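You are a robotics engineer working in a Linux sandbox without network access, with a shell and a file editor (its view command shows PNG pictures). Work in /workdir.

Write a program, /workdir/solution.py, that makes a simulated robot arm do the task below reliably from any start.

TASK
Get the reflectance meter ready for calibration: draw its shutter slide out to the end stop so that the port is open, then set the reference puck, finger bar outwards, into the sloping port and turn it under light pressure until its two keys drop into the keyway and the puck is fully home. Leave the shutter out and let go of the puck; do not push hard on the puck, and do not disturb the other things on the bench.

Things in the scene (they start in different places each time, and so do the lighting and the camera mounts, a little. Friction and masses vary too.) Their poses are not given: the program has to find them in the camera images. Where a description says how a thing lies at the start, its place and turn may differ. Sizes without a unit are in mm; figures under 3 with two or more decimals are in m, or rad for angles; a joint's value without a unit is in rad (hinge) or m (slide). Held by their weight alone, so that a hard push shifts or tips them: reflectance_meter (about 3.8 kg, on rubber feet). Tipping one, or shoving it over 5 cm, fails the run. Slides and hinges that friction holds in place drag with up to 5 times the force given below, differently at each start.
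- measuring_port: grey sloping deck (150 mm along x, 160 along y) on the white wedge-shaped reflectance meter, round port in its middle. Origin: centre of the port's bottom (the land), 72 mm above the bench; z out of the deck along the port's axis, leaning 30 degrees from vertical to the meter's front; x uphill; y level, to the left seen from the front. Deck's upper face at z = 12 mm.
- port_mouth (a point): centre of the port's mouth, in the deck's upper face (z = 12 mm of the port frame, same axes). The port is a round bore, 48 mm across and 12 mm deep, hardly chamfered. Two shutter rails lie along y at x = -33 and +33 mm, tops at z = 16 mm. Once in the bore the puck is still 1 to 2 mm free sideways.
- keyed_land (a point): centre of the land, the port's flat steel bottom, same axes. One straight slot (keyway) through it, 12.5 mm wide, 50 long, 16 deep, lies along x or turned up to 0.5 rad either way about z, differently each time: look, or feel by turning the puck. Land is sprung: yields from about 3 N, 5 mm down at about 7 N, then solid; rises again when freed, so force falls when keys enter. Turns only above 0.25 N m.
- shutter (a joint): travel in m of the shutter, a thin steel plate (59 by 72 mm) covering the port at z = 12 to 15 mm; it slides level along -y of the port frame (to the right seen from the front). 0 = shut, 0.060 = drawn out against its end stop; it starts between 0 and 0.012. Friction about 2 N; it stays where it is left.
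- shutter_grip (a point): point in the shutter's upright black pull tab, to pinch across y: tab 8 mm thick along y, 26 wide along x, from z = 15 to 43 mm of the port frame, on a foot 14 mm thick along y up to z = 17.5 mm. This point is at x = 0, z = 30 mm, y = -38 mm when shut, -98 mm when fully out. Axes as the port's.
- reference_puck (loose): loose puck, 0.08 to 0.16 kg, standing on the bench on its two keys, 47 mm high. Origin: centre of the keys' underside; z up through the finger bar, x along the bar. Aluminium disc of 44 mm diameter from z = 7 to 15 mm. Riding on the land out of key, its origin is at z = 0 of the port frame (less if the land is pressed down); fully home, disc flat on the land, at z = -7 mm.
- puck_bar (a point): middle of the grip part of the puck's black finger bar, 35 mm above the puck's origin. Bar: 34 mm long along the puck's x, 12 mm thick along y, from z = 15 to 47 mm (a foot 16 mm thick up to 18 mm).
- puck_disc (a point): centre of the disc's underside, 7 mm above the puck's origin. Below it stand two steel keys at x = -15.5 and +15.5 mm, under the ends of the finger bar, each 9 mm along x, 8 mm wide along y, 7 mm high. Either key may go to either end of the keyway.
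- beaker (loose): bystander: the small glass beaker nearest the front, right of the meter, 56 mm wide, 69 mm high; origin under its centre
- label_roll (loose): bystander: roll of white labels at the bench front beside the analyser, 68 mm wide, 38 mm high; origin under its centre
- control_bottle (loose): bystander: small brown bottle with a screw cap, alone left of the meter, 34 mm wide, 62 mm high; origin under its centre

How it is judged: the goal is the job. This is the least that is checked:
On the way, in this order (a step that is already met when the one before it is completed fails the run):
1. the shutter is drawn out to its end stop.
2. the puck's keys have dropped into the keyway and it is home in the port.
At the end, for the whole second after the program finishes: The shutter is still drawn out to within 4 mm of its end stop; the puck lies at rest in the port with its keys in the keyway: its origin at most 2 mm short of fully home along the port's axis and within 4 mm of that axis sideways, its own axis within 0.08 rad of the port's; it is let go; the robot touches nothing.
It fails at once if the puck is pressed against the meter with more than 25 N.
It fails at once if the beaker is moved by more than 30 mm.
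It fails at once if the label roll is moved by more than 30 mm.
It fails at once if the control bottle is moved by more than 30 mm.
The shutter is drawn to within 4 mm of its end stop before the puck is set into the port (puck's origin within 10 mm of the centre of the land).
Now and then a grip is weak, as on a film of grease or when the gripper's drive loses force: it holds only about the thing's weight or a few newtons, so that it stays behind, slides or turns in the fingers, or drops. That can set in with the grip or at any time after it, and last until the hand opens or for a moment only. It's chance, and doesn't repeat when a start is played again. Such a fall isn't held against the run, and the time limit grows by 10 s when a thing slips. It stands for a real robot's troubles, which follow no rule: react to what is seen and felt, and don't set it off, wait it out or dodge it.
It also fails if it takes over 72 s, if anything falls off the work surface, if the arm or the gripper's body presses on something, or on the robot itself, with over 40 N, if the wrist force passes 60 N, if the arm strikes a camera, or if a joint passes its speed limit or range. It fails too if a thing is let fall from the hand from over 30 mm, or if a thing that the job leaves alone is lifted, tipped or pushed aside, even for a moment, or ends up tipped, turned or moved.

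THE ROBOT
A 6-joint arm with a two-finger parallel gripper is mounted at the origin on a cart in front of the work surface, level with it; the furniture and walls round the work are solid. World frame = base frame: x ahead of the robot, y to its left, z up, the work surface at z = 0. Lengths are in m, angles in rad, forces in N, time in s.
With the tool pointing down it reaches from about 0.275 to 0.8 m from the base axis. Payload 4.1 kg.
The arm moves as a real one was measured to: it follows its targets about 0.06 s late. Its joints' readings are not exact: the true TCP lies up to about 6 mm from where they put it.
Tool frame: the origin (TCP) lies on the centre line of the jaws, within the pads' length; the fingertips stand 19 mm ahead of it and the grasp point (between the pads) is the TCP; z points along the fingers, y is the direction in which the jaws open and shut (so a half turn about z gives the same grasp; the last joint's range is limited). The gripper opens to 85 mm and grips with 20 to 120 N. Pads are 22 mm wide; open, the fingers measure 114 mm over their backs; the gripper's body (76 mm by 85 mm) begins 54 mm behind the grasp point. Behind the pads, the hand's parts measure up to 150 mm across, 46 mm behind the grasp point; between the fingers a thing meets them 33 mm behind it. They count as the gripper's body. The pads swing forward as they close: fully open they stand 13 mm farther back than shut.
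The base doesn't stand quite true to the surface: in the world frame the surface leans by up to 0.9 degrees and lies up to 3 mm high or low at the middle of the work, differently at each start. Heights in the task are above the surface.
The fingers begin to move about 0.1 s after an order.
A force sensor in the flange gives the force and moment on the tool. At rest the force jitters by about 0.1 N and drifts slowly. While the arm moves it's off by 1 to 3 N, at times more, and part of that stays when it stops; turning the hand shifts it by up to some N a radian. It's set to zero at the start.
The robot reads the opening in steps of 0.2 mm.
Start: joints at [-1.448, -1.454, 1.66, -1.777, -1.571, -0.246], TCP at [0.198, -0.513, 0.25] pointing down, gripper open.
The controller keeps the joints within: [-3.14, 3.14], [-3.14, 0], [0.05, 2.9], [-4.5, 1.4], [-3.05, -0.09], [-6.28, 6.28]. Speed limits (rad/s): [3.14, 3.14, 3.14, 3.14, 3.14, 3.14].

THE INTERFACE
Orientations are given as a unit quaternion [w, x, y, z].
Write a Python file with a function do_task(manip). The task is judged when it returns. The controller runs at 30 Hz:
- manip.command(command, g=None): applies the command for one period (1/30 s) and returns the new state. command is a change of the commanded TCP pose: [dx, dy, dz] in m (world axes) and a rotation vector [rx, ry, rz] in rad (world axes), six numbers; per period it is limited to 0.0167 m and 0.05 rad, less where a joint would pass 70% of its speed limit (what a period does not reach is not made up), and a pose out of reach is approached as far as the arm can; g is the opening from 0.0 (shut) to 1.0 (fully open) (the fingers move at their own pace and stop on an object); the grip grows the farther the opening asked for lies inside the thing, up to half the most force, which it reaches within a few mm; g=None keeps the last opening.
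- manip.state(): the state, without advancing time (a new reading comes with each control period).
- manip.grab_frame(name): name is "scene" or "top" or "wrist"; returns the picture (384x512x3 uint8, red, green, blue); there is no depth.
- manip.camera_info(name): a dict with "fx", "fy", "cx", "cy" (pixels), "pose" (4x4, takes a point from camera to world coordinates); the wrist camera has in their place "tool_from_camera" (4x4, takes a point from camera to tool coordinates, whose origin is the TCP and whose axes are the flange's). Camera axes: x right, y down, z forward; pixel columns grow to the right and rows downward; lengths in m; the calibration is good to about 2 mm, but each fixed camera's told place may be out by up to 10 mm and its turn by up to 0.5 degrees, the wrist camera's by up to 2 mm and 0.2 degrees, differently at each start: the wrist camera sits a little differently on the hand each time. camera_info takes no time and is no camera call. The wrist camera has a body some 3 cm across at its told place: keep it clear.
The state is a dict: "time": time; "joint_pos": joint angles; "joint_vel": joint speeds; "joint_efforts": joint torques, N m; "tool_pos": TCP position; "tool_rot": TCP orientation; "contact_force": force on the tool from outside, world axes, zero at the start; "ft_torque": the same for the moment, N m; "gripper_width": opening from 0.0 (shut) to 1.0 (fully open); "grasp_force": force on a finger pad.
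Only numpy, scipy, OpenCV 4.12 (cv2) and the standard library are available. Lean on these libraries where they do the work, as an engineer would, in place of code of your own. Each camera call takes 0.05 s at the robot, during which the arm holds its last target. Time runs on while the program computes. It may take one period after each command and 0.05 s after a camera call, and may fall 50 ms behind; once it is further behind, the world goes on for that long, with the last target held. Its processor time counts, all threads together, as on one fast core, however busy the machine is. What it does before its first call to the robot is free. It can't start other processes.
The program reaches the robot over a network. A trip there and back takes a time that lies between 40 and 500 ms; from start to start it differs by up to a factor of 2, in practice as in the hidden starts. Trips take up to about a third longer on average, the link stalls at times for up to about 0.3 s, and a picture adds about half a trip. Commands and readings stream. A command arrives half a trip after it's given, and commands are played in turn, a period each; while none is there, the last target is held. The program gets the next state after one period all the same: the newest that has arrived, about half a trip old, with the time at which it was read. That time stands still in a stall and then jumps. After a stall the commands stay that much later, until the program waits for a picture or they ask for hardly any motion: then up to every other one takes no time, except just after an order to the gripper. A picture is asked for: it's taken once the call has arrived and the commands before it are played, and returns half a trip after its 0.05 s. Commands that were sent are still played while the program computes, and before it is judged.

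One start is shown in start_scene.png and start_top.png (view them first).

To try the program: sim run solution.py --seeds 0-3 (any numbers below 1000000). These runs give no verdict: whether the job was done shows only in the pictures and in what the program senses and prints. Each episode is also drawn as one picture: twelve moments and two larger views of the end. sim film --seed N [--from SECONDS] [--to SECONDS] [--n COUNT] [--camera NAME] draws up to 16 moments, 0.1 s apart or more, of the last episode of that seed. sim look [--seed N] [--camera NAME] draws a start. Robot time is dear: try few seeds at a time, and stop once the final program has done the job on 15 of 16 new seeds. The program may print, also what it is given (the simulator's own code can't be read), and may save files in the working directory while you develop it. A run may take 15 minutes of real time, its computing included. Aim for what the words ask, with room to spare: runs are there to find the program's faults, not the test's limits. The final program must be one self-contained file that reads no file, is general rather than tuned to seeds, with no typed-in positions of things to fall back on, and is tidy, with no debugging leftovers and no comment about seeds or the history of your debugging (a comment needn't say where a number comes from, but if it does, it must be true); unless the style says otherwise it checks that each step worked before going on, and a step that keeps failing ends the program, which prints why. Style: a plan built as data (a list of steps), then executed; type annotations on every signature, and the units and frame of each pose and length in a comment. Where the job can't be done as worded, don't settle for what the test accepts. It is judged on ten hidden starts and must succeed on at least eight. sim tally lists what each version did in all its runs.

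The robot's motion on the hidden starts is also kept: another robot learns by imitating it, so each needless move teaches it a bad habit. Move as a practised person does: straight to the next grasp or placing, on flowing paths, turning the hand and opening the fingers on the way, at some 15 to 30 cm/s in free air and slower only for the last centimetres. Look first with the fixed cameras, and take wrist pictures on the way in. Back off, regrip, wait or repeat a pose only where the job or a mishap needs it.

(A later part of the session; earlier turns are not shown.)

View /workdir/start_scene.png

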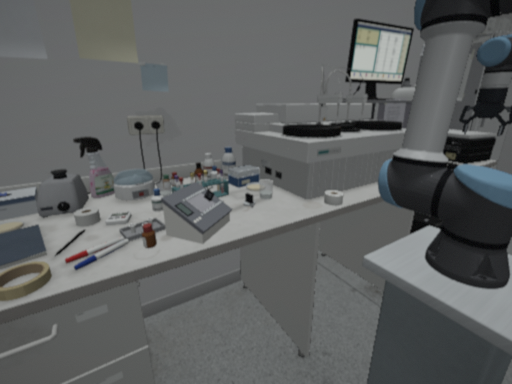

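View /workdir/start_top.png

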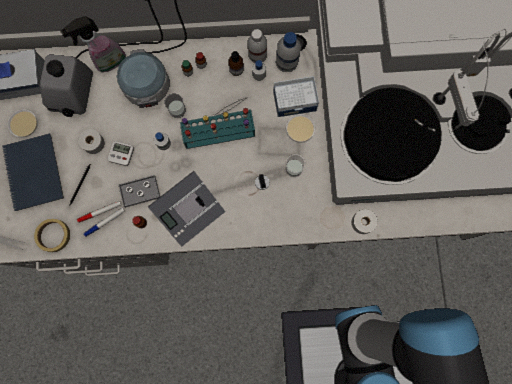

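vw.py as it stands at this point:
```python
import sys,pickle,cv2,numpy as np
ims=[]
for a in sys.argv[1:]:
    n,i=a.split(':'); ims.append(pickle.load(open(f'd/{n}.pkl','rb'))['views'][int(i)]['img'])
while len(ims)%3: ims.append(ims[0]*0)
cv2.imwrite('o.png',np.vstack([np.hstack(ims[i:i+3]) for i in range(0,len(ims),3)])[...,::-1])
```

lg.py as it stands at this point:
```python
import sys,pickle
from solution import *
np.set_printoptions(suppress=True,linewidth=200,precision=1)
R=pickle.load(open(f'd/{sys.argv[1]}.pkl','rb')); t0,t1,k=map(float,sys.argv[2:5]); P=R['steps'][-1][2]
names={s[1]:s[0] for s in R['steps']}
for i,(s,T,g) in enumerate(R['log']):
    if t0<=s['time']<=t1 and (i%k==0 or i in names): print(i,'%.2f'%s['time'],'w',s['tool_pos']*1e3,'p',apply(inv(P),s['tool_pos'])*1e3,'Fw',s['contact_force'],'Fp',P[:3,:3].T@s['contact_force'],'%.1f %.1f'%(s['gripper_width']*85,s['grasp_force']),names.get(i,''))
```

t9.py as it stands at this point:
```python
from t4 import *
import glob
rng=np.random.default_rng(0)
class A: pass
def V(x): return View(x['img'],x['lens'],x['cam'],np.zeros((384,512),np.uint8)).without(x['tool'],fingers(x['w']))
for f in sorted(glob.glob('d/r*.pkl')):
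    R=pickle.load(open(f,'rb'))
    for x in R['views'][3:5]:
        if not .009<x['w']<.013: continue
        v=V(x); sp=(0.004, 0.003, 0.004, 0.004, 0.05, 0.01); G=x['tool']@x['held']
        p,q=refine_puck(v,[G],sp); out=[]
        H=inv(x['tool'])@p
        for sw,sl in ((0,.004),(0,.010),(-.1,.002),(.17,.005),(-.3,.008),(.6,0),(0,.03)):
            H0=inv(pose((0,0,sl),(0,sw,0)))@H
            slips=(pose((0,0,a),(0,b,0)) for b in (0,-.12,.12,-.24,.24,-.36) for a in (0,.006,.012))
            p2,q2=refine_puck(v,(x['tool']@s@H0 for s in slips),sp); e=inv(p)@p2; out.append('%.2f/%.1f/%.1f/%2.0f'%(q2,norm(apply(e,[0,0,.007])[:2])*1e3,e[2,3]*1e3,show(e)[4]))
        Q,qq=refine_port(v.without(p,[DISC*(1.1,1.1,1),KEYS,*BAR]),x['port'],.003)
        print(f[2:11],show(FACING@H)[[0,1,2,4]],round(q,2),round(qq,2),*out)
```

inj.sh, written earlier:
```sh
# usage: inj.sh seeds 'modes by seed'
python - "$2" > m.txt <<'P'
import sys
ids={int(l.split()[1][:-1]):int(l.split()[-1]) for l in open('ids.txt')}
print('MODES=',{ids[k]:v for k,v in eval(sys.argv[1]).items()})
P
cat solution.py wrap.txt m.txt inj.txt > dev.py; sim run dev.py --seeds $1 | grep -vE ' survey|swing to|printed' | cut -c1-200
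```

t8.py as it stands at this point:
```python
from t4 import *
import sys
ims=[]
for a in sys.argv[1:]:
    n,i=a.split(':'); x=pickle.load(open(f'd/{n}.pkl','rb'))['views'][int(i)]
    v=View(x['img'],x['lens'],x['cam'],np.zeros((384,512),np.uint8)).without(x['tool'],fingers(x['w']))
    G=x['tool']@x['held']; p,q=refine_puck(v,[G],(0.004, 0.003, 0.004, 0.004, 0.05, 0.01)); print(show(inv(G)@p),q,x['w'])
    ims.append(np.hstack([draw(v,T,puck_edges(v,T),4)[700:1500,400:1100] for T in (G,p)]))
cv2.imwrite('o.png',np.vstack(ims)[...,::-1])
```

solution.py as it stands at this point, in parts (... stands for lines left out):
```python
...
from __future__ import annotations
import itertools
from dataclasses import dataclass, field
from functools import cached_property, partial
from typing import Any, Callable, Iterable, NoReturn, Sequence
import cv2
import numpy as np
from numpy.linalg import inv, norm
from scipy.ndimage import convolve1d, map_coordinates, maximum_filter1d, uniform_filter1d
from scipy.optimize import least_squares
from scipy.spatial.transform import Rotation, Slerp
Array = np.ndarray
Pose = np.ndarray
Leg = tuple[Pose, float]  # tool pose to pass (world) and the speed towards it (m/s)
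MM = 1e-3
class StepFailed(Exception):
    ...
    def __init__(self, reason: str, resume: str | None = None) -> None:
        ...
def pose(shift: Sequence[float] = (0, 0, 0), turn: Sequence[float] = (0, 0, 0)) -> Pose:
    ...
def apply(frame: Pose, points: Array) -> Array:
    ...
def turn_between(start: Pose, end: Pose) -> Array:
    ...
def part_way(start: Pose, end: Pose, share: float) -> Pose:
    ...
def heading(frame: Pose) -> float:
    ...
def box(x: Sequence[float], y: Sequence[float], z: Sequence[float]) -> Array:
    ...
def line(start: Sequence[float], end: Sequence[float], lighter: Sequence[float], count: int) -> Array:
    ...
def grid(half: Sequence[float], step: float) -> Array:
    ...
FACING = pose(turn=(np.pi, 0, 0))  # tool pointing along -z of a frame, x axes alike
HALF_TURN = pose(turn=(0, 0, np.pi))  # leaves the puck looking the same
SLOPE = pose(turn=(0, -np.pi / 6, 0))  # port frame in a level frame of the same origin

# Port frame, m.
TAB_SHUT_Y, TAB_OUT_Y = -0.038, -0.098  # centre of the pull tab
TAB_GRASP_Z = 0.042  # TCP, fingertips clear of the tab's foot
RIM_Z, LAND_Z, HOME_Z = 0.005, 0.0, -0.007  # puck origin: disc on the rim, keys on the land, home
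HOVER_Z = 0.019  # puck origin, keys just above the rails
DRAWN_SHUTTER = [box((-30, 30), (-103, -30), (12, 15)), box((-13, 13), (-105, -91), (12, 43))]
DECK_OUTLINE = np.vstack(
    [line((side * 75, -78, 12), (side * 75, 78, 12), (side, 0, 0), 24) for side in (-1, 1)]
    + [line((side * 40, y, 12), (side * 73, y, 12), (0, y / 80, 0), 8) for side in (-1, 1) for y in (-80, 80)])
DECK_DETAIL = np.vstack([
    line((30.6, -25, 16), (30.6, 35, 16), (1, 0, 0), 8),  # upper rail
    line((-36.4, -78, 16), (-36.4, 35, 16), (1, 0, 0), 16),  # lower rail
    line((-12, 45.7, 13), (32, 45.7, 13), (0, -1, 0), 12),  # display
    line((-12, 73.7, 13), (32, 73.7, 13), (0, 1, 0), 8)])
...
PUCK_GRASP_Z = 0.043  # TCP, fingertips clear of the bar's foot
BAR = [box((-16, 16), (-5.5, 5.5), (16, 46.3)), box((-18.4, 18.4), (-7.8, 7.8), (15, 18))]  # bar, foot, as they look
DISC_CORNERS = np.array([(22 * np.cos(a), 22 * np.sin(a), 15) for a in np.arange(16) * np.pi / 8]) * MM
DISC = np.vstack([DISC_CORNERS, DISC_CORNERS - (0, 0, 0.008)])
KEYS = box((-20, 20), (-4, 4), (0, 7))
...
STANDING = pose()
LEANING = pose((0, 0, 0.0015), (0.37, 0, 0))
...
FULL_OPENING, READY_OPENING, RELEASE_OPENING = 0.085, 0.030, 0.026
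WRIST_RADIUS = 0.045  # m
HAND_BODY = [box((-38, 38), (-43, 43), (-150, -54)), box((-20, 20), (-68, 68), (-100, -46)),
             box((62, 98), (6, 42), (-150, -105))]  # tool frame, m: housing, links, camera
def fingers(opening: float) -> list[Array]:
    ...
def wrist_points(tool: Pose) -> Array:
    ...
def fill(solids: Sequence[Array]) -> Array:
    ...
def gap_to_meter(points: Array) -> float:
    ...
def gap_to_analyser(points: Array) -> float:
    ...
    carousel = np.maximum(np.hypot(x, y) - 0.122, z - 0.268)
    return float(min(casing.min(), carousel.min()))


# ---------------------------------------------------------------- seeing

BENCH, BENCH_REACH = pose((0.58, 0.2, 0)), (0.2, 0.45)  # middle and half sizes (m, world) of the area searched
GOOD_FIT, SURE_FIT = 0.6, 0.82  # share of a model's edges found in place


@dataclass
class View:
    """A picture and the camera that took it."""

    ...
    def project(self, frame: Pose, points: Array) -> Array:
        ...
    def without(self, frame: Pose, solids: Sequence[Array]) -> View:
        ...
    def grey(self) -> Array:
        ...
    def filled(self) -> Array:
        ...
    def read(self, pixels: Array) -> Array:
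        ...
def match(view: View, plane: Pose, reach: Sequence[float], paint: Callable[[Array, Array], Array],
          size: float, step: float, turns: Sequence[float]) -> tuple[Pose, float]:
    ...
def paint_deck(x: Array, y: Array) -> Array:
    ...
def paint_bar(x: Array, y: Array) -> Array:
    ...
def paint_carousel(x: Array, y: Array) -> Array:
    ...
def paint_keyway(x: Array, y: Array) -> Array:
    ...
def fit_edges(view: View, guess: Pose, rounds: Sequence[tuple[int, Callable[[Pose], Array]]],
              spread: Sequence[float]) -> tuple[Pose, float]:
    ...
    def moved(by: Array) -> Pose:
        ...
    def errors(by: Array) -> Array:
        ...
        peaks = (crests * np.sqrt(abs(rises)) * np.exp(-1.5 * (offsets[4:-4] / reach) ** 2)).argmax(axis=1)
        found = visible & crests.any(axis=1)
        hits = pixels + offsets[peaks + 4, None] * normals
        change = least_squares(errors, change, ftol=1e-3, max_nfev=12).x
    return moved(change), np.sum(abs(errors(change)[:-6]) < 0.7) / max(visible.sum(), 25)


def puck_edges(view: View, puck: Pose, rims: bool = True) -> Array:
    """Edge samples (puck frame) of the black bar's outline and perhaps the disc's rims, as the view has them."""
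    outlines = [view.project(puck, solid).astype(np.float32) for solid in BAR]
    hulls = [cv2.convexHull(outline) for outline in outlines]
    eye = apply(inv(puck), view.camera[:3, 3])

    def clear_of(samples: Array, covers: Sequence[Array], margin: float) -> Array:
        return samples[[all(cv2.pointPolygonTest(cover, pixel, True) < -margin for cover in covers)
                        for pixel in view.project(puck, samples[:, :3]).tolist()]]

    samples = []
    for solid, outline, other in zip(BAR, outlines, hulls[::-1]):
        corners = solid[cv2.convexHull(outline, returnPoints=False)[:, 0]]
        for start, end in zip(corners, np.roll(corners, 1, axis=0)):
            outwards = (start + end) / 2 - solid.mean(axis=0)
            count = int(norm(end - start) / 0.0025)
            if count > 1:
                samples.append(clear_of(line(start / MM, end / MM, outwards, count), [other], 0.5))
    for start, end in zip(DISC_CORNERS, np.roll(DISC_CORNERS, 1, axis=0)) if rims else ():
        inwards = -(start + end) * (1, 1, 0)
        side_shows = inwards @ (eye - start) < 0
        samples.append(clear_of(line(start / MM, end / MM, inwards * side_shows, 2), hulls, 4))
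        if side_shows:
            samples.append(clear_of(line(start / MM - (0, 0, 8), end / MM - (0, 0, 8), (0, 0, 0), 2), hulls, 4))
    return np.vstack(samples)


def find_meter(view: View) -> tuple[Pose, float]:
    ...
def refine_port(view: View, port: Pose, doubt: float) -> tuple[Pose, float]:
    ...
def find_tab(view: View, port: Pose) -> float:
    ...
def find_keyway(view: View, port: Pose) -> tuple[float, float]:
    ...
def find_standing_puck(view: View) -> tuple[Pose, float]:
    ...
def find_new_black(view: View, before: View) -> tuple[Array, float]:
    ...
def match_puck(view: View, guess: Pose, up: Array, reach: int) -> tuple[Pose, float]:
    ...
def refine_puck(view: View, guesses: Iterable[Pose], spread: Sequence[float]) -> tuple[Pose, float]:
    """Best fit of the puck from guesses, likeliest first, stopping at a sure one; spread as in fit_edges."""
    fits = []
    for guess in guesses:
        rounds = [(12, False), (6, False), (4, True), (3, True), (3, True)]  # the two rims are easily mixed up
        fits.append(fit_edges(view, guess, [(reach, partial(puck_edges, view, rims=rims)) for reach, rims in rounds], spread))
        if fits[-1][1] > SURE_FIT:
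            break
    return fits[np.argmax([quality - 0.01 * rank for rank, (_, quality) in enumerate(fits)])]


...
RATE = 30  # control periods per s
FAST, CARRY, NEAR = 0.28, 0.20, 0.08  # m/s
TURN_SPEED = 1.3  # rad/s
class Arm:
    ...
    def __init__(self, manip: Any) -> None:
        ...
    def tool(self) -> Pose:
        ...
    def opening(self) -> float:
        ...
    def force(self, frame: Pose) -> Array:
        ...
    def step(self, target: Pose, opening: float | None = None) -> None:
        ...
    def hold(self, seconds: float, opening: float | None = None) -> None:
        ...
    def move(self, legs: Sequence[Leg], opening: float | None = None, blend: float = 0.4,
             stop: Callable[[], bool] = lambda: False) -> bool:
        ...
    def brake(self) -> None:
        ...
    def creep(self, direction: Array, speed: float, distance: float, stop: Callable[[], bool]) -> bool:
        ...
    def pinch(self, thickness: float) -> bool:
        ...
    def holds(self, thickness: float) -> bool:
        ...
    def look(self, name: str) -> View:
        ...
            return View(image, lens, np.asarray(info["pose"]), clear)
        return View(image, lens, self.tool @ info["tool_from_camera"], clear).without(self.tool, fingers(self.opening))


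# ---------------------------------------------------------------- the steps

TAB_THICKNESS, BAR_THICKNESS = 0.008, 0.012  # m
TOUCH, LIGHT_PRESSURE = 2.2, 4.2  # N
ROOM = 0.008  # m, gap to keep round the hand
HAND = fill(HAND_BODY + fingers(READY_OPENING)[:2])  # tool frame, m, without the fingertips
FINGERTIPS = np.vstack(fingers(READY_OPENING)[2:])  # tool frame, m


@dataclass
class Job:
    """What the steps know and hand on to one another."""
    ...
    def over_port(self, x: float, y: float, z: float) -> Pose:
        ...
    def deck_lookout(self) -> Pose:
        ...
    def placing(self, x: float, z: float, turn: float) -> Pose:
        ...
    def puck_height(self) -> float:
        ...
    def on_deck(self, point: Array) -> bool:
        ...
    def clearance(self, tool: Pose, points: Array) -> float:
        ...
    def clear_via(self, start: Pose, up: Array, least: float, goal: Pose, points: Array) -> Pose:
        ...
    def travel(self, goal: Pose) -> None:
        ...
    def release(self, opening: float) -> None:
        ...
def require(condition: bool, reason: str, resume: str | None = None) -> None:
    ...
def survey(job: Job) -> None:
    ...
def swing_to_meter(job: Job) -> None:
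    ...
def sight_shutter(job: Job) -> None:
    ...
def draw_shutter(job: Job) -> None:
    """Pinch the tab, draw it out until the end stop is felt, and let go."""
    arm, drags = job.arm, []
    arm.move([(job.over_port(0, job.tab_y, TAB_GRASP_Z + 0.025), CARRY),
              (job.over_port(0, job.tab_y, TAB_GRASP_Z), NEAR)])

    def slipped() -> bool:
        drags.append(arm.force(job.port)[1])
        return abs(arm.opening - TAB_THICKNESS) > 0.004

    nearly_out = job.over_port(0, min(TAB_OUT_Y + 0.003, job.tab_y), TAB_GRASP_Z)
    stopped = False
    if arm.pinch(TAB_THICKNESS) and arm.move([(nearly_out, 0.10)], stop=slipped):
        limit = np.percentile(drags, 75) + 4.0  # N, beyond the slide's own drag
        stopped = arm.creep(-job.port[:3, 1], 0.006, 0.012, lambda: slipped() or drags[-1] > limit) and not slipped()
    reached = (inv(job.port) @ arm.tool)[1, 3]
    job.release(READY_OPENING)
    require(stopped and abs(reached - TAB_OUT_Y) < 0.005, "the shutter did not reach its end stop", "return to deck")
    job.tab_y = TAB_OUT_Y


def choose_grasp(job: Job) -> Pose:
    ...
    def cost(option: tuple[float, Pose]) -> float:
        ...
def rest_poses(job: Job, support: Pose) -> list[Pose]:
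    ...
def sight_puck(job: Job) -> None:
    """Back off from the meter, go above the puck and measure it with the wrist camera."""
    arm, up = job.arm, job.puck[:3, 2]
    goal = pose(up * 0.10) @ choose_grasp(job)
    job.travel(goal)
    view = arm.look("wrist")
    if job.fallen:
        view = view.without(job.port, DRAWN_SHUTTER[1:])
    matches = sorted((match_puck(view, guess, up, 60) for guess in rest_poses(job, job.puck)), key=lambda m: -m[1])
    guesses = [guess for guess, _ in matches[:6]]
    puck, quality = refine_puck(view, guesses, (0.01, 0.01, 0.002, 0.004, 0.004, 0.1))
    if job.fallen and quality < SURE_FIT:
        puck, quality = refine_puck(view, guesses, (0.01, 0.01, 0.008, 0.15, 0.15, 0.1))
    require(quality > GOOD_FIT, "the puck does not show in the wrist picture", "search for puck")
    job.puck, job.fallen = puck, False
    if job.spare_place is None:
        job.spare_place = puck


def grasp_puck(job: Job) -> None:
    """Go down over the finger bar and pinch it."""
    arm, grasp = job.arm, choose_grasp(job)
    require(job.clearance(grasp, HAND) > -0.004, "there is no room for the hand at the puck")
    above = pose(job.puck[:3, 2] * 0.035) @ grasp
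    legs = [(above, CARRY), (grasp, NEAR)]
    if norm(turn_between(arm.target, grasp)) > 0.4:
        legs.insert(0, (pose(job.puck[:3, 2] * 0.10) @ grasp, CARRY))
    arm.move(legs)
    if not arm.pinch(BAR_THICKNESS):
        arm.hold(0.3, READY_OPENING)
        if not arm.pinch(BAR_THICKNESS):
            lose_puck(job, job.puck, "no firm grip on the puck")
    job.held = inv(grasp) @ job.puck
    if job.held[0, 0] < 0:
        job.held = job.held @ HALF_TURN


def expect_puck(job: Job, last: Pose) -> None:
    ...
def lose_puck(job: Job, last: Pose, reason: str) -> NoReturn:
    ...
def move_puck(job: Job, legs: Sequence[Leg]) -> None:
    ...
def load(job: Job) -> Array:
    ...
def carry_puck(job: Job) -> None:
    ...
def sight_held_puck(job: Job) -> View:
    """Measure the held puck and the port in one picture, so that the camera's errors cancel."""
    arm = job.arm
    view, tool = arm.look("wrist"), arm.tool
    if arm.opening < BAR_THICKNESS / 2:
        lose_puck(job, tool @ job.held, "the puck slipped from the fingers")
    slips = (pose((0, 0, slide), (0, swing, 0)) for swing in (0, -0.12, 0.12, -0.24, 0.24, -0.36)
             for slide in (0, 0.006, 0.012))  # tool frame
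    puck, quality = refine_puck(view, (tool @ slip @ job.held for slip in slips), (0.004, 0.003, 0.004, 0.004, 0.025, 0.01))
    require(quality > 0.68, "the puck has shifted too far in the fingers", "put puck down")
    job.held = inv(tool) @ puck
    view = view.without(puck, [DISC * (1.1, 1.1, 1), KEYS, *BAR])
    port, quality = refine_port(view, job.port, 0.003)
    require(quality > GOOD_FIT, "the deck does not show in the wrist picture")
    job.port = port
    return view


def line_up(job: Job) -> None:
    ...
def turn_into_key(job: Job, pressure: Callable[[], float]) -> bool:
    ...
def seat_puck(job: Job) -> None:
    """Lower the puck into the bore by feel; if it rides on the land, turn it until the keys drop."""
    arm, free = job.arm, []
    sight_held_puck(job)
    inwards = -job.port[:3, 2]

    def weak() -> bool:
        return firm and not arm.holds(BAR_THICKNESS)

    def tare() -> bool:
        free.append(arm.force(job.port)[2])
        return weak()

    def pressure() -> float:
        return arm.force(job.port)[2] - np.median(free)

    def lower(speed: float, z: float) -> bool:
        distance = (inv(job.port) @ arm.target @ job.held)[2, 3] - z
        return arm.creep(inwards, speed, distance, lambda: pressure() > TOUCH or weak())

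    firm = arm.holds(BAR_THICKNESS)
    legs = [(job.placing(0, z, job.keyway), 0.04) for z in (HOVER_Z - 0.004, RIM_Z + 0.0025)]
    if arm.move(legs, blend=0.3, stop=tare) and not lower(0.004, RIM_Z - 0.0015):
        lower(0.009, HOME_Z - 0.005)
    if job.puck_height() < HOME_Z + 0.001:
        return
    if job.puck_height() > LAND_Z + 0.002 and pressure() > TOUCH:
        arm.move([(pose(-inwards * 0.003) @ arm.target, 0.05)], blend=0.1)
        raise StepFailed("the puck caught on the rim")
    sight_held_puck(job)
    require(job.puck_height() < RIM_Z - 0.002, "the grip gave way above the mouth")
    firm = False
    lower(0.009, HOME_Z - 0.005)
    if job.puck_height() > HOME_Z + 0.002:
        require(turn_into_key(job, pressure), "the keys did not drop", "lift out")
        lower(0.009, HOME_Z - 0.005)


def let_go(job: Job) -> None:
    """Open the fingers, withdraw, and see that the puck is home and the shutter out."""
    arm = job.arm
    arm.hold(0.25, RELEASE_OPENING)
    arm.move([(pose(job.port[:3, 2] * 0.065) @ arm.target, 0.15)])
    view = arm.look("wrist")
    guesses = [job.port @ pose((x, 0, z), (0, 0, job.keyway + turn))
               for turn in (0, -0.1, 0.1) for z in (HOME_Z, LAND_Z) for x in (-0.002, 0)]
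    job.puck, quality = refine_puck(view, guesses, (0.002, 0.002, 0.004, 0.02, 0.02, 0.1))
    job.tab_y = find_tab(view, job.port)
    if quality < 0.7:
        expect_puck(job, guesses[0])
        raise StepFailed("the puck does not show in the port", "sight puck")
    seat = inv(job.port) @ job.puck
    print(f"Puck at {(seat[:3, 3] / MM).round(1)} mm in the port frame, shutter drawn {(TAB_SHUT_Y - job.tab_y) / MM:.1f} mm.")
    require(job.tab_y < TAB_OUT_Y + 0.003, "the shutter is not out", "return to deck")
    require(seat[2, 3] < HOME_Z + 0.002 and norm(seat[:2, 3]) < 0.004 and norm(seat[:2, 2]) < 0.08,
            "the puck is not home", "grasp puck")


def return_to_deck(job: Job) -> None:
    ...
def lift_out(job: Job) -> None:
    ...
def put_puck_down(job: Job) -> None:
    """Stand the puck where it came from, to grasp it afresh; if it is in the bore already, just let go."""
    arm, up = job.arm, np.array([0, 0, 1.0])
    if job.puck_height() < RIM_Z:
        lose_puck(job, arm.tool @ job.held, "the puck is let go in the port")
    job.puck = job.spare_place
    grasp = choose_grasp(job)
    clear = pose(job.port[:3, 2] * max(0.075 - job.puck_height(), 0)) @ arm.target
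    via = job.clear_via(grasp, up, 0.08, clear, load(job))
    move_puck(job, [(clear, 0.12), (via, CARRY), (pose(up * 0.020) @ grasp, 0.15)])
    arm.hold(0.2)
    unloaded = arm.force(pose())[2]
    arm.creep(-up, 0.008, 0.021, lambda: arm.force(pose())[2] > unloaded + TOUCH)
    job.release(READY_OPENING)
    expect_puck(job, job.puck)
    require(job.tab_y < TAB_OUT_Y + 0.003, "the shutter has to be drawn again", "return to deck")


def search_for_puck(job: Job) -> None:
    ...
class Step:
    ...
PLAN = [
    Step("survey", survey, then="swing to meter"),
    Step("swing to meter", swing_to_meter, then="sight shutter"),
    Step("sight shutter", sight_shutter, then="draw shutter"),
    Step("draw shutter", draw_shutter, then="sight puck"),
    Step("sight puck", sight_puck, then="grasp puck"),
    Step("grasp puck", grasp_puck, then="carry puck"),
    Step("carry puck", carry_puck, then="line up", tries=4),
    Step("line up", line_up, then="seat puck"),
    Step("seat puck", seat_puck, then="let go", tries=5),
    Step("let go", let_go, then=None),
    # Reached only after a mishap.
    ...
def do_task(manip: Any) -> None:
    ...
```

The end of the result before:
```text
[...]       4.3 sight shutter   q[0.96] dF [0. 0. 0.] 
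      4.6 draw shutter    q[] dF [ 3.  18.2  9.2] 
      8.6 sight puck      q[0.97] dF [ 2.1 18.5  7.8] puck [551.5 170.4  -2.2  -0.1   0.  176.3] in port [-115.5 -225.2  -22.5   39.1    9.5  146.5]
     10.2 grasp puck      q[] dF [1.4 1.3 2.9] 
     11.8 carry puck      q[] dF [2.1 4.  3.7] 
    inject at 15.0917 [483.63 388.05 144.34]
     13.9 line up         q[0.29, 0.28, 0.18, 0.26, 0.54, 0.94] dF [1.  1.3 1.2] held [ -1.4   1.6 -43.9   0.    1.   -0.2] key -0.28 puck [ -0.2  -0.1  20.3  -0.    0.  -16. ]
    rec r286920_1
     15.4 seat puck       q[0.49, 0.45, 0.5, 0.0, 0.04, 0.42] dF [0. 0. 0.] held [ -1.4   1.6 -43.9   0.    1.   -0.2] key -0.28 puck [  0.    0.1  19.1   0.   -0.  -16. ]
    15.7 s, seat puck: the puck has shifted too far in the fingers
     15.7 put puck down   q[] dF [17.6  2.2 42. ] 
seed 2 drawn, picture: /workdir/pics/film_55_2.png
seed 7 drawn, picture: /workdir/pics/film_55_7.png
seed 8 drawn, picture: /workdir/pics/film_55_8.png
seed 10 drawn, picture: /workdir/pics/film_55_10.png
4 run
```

```bash
cd /workdir; python vw.py r267100_0:4 r267100_0:5 r267100_0:6 r271138_1:4 r271138_1:5 r271138_1:6 r265793_1:3 r265793_1:4 r265793_1:5 r286920_1:3 r286920_1:4; python lg.py r267100_0 14 20.3 6 | awk '{print $2,$(NF-2),$(NF-1),$NF}' | tr '\n' ';'
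```

View /workdir/o.png

```text
14.03 60.6 carry puck;14.13 1.1] 10.7 60.6;14.33 ] 10.7 60.3;14.54 -1.4] 10.7 60.3;14.73 ] 10.7 60.3;14.93 ] 10.7 60.3;15.13 0.2] 10.7 60.3;15.33 0.1] 10.7 60.3;15.69 60.3 line up;15.82 -0.1] 10.7 60.3;16.02 0.4] 10.7 60.3;16.23 -0.3] 10.7 60.4;16.43 -0.9] 11.5 20.4;16.79 64.5 seat puck;16.97 -0.4] 10.4 64.5;17.17 0.5] 10.4 64.6;17.37 -0.5] 10.4 64.7;17.57 -0.5] 10.4 64.7;17.77 -0.6] 10.4 64.7;17.97 -0.4] 10.4 64.7;18.18 -0.1] 10.4 64.7;18.37 0.2] 10.4 64.7;18.57 -0.3] 10.4 64.7;18.77 -0.3] 10.4 64.7;18.97 -0.4] 10.4 64.7;19.17 -0.1] 10.4 64.7;19.37 ] 10.4 64.7;19.57 -0.4] 10.4 64.7;19.76 0.1] 10.4 64.7;19.97 -0.7] 10.4 64.7;20.18 -0.4] 10.4 64.7;20.26 65.2 let go;
```

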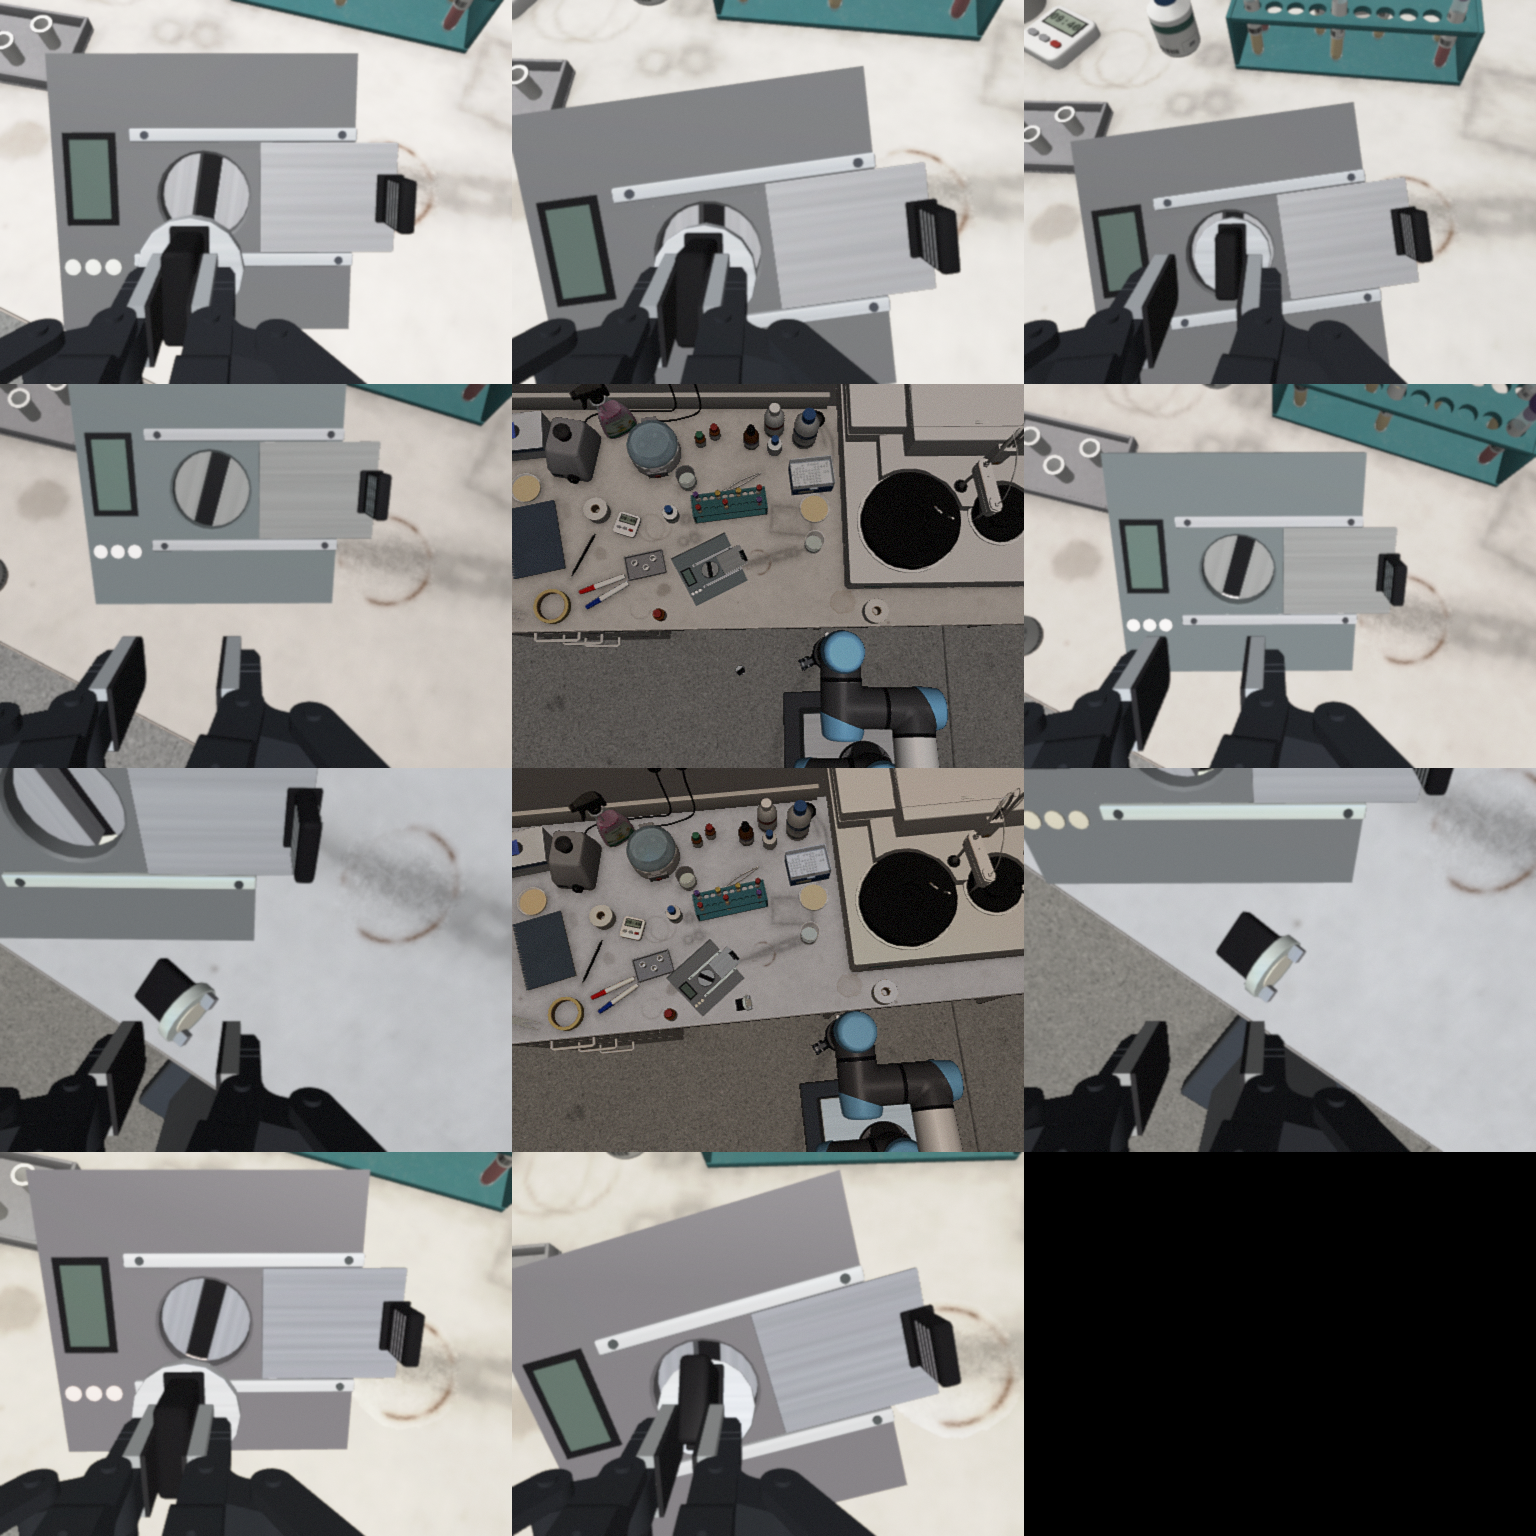

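```bash
cd /workdir; python - <<'E'
s=open('solution.py').read()
s=s.replace('''    fits = []
    for guess in guesses:
        rounds = [(12, False), (6, False), (4, True), (3, True), (3, True)]  # the two rims are easily mixed up
        fits.append(fit_edges(view, guess, [(reach, partial(puck_edges, view, rims=rims)) for reach, rims in rounds], spread))
        if fits[-1][1] > SURE_FIT:
            break
    return fits[np.argmax([quality - 0.01 * rank for rank, (_, quality) in enumerate(fits)])]''','''    bar, whole = partial(puck_edges, view, rims=False), partial(puck_edges, view, rims=True)
    rounds = [(12, bar), (6, bar), (4, whole), (3, whole), (3, whole)]  # from afar the two rims get mixed up
    fits = []
    for rank, guess in enumerate(guesses):
        puck, quality = fit_edges(view, guess, rounds, spread)
        fits.append((puck, quality - 0.01 * rank))  # a less likely guess has to fit better
        if quality > SURE_FIT:
            break
    return max(fits, key=lambda fit: fit[1])''')
s=s.replace("rims: bool = True","rims: bool")
s=s.replace("GOOD_FIT, SURE_FIT = 0.6, 0.82","GOOD_FIT, SURE_FIT = 0.6, 0.79")
s=s.replace('require(quality > 0.68, "the puck has shifted','require(quality > GOOD_FIT, "the puck has shifted')
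s=s.replace("    if quality < 0.7:\n","    if quality < GOOD_FIT:\n")
s=s.replace('''    require(quality > GOOD_FIT, "the puck does not show in the wrist picture", "search for puck")
''','''    require(quality > GOOD_FIT + 0.08 * job.fallen and puck[:3, 2] @ up > 0.75,
            "no puck with its bar upwards shows in the wrist picture", "search for puck")
''')
s=s.replace('''"there is no room for the hand at the puck")''','''"there is no room for the hand at the puck", "sight puck")''')
s=s.replace("0.020) @ grasp, 0.15)])","0.035) @ grasp, 0.15)])").replace("arm.creep(-up, 0.008, 0.021,","arm.creep(-up, 0.009, 0.036,")
s=s.replace("HOME_Z - 0.005)","PRESSED_Z)")
s=s.replace("HOVER_Z = 0.019","PRESSED_Z = HOME_Z - 0.004  # puck origin, the sprung land just short of solid\nHOVER_Z = 0.019")
s=s.replace("        return weak()\n","        return weak() or free[-1] > free[0] + 6.0\n")
s=s.replace('''        limit = np.percentile(drags, 75) + 4.0  # N, beyond the slide's own drag
''','''        drag = np.percentile(drags, 75) if job.tab_y > TAB_OUT_Y + 0.03 else unloaded + MOST_DRAG
        limit = drag + 4.0
''')
s=s.replace("    stopped = False\n","    unloaded, stopped = arm.force(job.port)[1], False\n")
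s=s.replace("TOUCH, LIGHT_PRESSURE = 2.2, 4.2  # N\n","TOUCH, LIGHT_PRESSURE = 2.2, 4.2  # N\nMOST_DRAG = 10.0  # N, the shutter's friction where a pull is too short to measure it\n")
open('solution.py','w').write(s)
E
sed -i "s/puck_edges(v,T),4/puck_edges(v,T,True),4/" t8.py; python t8.py r286920_1:3 r250468_2:6 >/dev/null 2>&1; python t9.py | cut -c1-60 | awk '{print $1,$(NF-2),$(NF-1),$NF}' >/dev/null; python t8.py r286920_1:3
sh inj.sh 0,3,4,10 "{0:('drop','carry puck',12,4,.016),3:('drop','seat puck',3,12,.02),4:('drop','line up',18,12,.02),10:('drop','line up',14,6,.016)}"
```

```text
[-1.62  1.46 -0.11  0.    2.33 -0.12] 0.7317073170731707 0.0107076112412178
seed 0: ran (25.04 s, 0.21 s of it while the program computed)
  peaks (forces smoothed over 0.04 s; joint_speed as a share of its limit): {'wrist_N': 17.14, 'joint_speed': 0.35}
      4.3 sight shutter   q[0.97] dF [0. 0. 0.] 
      4.5 draw shutter    q[] dF [ 2.2 14.8 11.3] 
      8.0 sight puck      q[0.96] dF [7.5 4.1 2.8] puck [601.6 324.4   0.8  -0.   -0.  135.3] in port [   7.8 -129.3  -92.6   29.7   19.1  109.6]
     10.1 grasp puck      q[] dF [ 3.5  1.1 11.6] 
    inject at 11.9917 [601.22 324.22  51.98]
    rec r286550_1
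     11.6 carry puck      q[] dF [2.6 1.5 4.8] 
    12.8 s, carry puck: the puck slipped from the fingers
     12.8 sight puck      q[0.96] dF [1.3 0.7 2.4] puck [604.9 320.5   1.    0.   -0.1 -41.9] in port [   9.2 -134.2  -93.3  -16.5   27.   -63.1]
     14.0 grasp puck      q[] dF [4.4 1.2 9.5] 
     15.7 carry puck      q[] dF [9.  2.2 5.4] 
     17.8 line up         q[0.85, 0.99] dF [2.2 3.2 2. ] held [  7.1  -0.2 -41.3   0.   -8.9  -0.1] key -0.44 puck [ -0.3  -0.1  19.4  -0.    0.  -25.2]
     19.0 seat puck       q[0.9, 0.97] dF [0.5 0.6 3.5] held [  7.1  -0.2 -41.1   0.1  -8.5  -0.3] key -0.44 puck [ -0.1   0.   -8.8  -0.    0.  -25.2]
    Puck at [-2.3  0.2 -7.4] mm in the port frame, shutter drawn 60.0 mm.
     22.3 let go          q[0.92] dF [1.6 0.7 3.6] puck [504.3 424.7  68.9  12.2 -28.2  -0.4] in port [ -2.3   0.2  -7.4   0.1  -0.4 -23.3]
    Done: the shutter is out and the puck is home.
seed 3: ran (38.87 s, 1.57 s of it while the program computed)
  peaks (forces smoothed over 0.04 s; joint_speed as a share of its limit): {'wrist_N': 16.06, 'joint_speed': 0.44}
      4.3 sight shutter   q[0.87] dF [0. 0. 0.] 
      4.5 draw shutter    q[] dF [ 5.2 16.2  7. ] 
      8.5 sight puck      q[0.82] dF [ 2.7 17.   6.9] puck [492.4 221.1  -1.1  -0.1  -0.1  47.3] in port [-195.  -109.9   28.6    3.8   30.    12.5]
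     10.0 grasp puck      q[] dF [1.3 1.5 2.1] 
     11.6 carry puck      q[] dF [2.3 1.4 5. ] 
     13.1 line up         q[0.8, 0.78] dF [1.2 2.1 1.4] held [ -0.4   0.1 -46.3  -0.   -0.1  -0.1] key -0.50 puck [ -0.3   0.   19.8  -0.    0.  -28.6]
    inject at 14.6583 [554.92 396.32 127.81]
    rec r264837_1
     14.3 seat puck       q[0.41, 0.3, 0.23, 0.14, 0.33, 0.29] dF [0.4 0.3 1.5] held [ -0.7   0.3 -46.7   0.    0.2  -0.3] key -0.50 puck [ -0.    0.1  10.5   0.    0.  -28.6]
    15.2 s, seat puck: the puck has shifted too far in the fingers
     15.2 put puck down   q[] dF [1.9 1.8 2.4] 
     22.2 sight puck      q[0.0, 0.0, 0.0, 0.0, 0.0, 0.0] dF [1.5 0.8 1.6] puck [492.4 221.1   0.    0.    0.   47.3] in port [-195.7 -106.8   31.1    4.    30.4   12. ]
    23.4 s, sight puck: no puck with its bar upwards shows in the wrist picture
     23.4 search for puck q[0.93] dF [2.3 1.2 1.8] 
     25.0 sight puck      q[0.64, 0.57, 0.27, 0.26, 0.37, 0.86] dF [1.7 2.  1.7] puck [ 583.7  415.7   63.6   40.5   24.3 -168.2] in port [ -2.6   0.2  -8.   -0.9  -0.2 150.6]
     26.9 grasp puck      q[] dF [1.8 2.  2.2] 
     29.1 carry puck      q[] dF [3.2 1.9 5.6] 
     30.2 line up         q[0.85, 0.77] dF [1.2 0.9 1.5] held [ -0.1   0.3 -44.    0.    0.7  -0.1] key -0.50 puck [ -0.3   0.   20.3  -0.    0.  -28.5]
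     31.4 seat puck       q[0.62, 0.27, 0.15, 0.14, 0.37, 0.81] dF [0.6 0.1 1. ] held [ -1.4  -1.3 -50.6  -0.   10.   -0.1] key -0.50 puck [ -1.2  -0.8   8.9   2.2   8.7 -28.4]
    32.1 s, seat puck: the grip gave way above the mouth
     32.1 seat puck       q[0.85, 0.82] dF [1.8 1.8 3.1] held [ -4.1  -1.  -58.1  -0.1  10.4  -0.2] key -0.50 puck [ -0.1  -0.   -7.2  -0.    0.  -28.7]
    Puck at [-2.5  0.2 -7.9] mm in the port frame, shutter drawn 60.5 mm.
     36.1 let go          q[0.89] dF [1.5 0.9 3.7] puck [583.8 415.7  63.5  16.5 -26.    2. ] in port [ -2.5   0.2  -7.9  -0.2  -0.1 -32.9]
    Done: the shutter is out and the puck is home.
seed 4: ran (44.63 s, 1.71 s of it while the program computed)
  peaks (forces smoothed over 0.04 s; joint_speed as a share of its limit): {'wrist_N': 13.91, 'joint_speed': 0.49}
      4.0 sight shutter   q[0.95] dF [0. 0. 0.] 
      4.5 draw shutter    q[] dF [ 2.6 14.1  5.4] 
      8.0 sight puck      q[0.9] dF [4.4 3.  1.8] puck [470.5 272.3  -0.2   0.1  -0.  105.2] in port [-141.8  -79.7   -4.3   21.5   24.1   78.8]
     10.0 grasp puck      q[] dF [1.6 1.2 1.4] 
     11.5 carry puck      q[] dF [4.5 4.  4.1] 
    inject at 14.15 [512.22 378.8  134.48]
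     13.4 line up         q[0.87, 0.9] dF [1.7 1.1 1.4] held [ -0.3   0.3 -42.8   0.    1.2  -0. ] key 0.20 puck [-0.2 -0.  19.1  0.   0.  11.4]
    rec r295759_1
     14.4 seat puck       q[0.24, 0.3, 0.31, 0.09, 0.09, 0.22] dF [0. 0. 0.] held [ -0.3   0.3 -42.8   0.    1.2  -0. ] key 0.20 puck [-0.  -0.  19.  -0.   0.  11.5]
    14.6 s, seat puck: the puck has shifted too far in the fingers
     14.6 put puck down   q[] dF [3.2 4.1 2.8] 
     21.6 sight puck      q[0.0, 0.0, 0.0, 0.0, 0.0, 0.0] dF [1.8 1.6 2.4] puck [470.5 272.3   0.    0.    0.  105.2] in port [-141.9  -79.    -4.2   21.2   24.1   78.8]
    22.7 s, sight puck: no puck with its bar upwards shows in the wrist picture
     22.7 search for puck q[1.0] dF [2.8 4.2 2.4] 
     24.6 sight puck      q[0.4, 0.38, 0.74, 0.39, 0.52, 0.22] dF [2.3 2.2 2. ] puck [537.1 391.7  73.3  11.6 -14.8  39. ] in port [-9.9  1.9  6.1 12.1 12.6 12.2]
     26.4 grasp puck      q[] dF [3.  2.1 2.1] 
     28.2 carry puck      q[] dF [2.8 1.3 4.5] 
     29.2 line up         q[0.62, 0.64, 0.64, 0.85, 0.89] dF [1.6 0.5 3. ] held [ -2.4   0.6 -45.1  -0.1   8.9  -0.1] key 0.20 puck [-0.9 -0.1 23.2 -0.   0.7 10.6]
    30.3 s, line up: the puck slipped from the fingers
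     30.3 sight puck      q[0.4, 0.35, 0.34, 0.44, 0.35, 0.32] dF [1.2 1.  1.3] puck [525.3 384.6  68.1   4.1 -29.5  30.8] in port [-24.5   0.5   8.   -0.   -0.    7. ]
    31.4 s, sight puck: no puck with its bar upwards shows in the wrist picture
     31.4 search for puck q[1.0] dF [1.8 1.8 1.7] 
     33.3 sight puck      q[0.94] dF [2.3 1.2 2.2] puck [416.6 334.9   0.3  -0.   -0.   31.4] in port [-161.9    0.5    7.7    2.2   29.4    6.8]
     34.7 grasp puck      q[] dF [1.  1.1 1.7] 
     36.3 carry puck      q[] dF [3.4 1.8 4.1] 
     37.3 line up         q[0.8, 0.89] dF [1.5 1.1 1.5] held [  0.1   0.3 -43.5   0.    0.5  -0.1] key 0.20 puck [-0.3 -0.1 19.   0.   0.1 11.4]
     38.6 seat puck       q[0.91, 0.82] dF [0.6 0.6 3.5] held [  0.3   0.3 -42.8   0.    0.7  -0.2] key 0.20 puck [-0.2 -0.  -8.6  0.   0.  11.5]
    Puck at [-2.7  0.3 -7.2] mm in the port frame, shutter drawn 59.5 mm.
     42.0 let go          q[0.84] dF [2.2 1.3 4.1] puck [549.8 395.5  65.8   3.2 -29.9  35.3] in port [-2.7  0.3 -7.2  0.4 -0.2 11.6]
    Done: the shutter is out and the puck is home.
seed 10: ran (22.07 s, 0.58 s of it while the program computed)
  peaks (forces smoothed over 0.04 s; joint_speed as a share of its limit): {'wrist_N': 18.68, 'joint_speed': 0.55}
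      4.3 sight shutter   q[0.96] dF [0. 0. 0.] 
      4.6 draw shutter    q[] dF [ 3.  18.2  9.2] 
      8.6 sight puck      q[0.95] dF [ 2.1 18.5  7.8] puck [551.6 170.4  -2.1  -0.1   0.  176.3] in port [-115.4 -225.2  -22.5   39.1    9.5  146.5]
     10.2 grasp puck      q[] dF [1.3 3.2 1.6] 
     11.8 carry puck      q[] dF [2.  4.1 3.3] 
    inject at 14.8083 [484.14 388.06 144.35]
     14.0 line up         q[0.76, 0.77, 0.8, 0.94] dF [1.4 0.7 1.4] held [ -0.6   2.  -45.7   0.   -0.1  -0.1] key -0.28 puck [ -0.1  -0.1  19.8  -0.    0.  -16. ]
     15.2 seat puck       q[0.3, 0.28, 0.04, 0.06, 0.81, 0.99] dF [1.1 1.2 2. ] held [-12.6   0.7 -60.   -0.   23.2  -0.2] key -0.28 puck [ -0.1   0.   -9.4  -0.    0.  -16. ]
    Puck at [-1.5  0.1 -9.4] mm in the port frame, shutter drawn 63.0 mm.
     19.3 let go          q[0.92] dF [1.5 1.1 4.3] puck [539.4 414.1  64.   11.5 -27.8   5.5] in port [ -1.5   0.1  -9.4   0.1  -0.2 -19.9]
    Done: the shutter is out and the puck is home.
    rec r286920_2
seed 0 drawn, picture: /workdir/pics/film_59_0.png
seed 3 drawn, picture: /workdir/pics/film_59_3.png
seed 4 drawn, picture: /workdir/pics/film_59_4.png
seed 10 drawn, picture: /workdir/pics/film_59_10.png
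4 run
```

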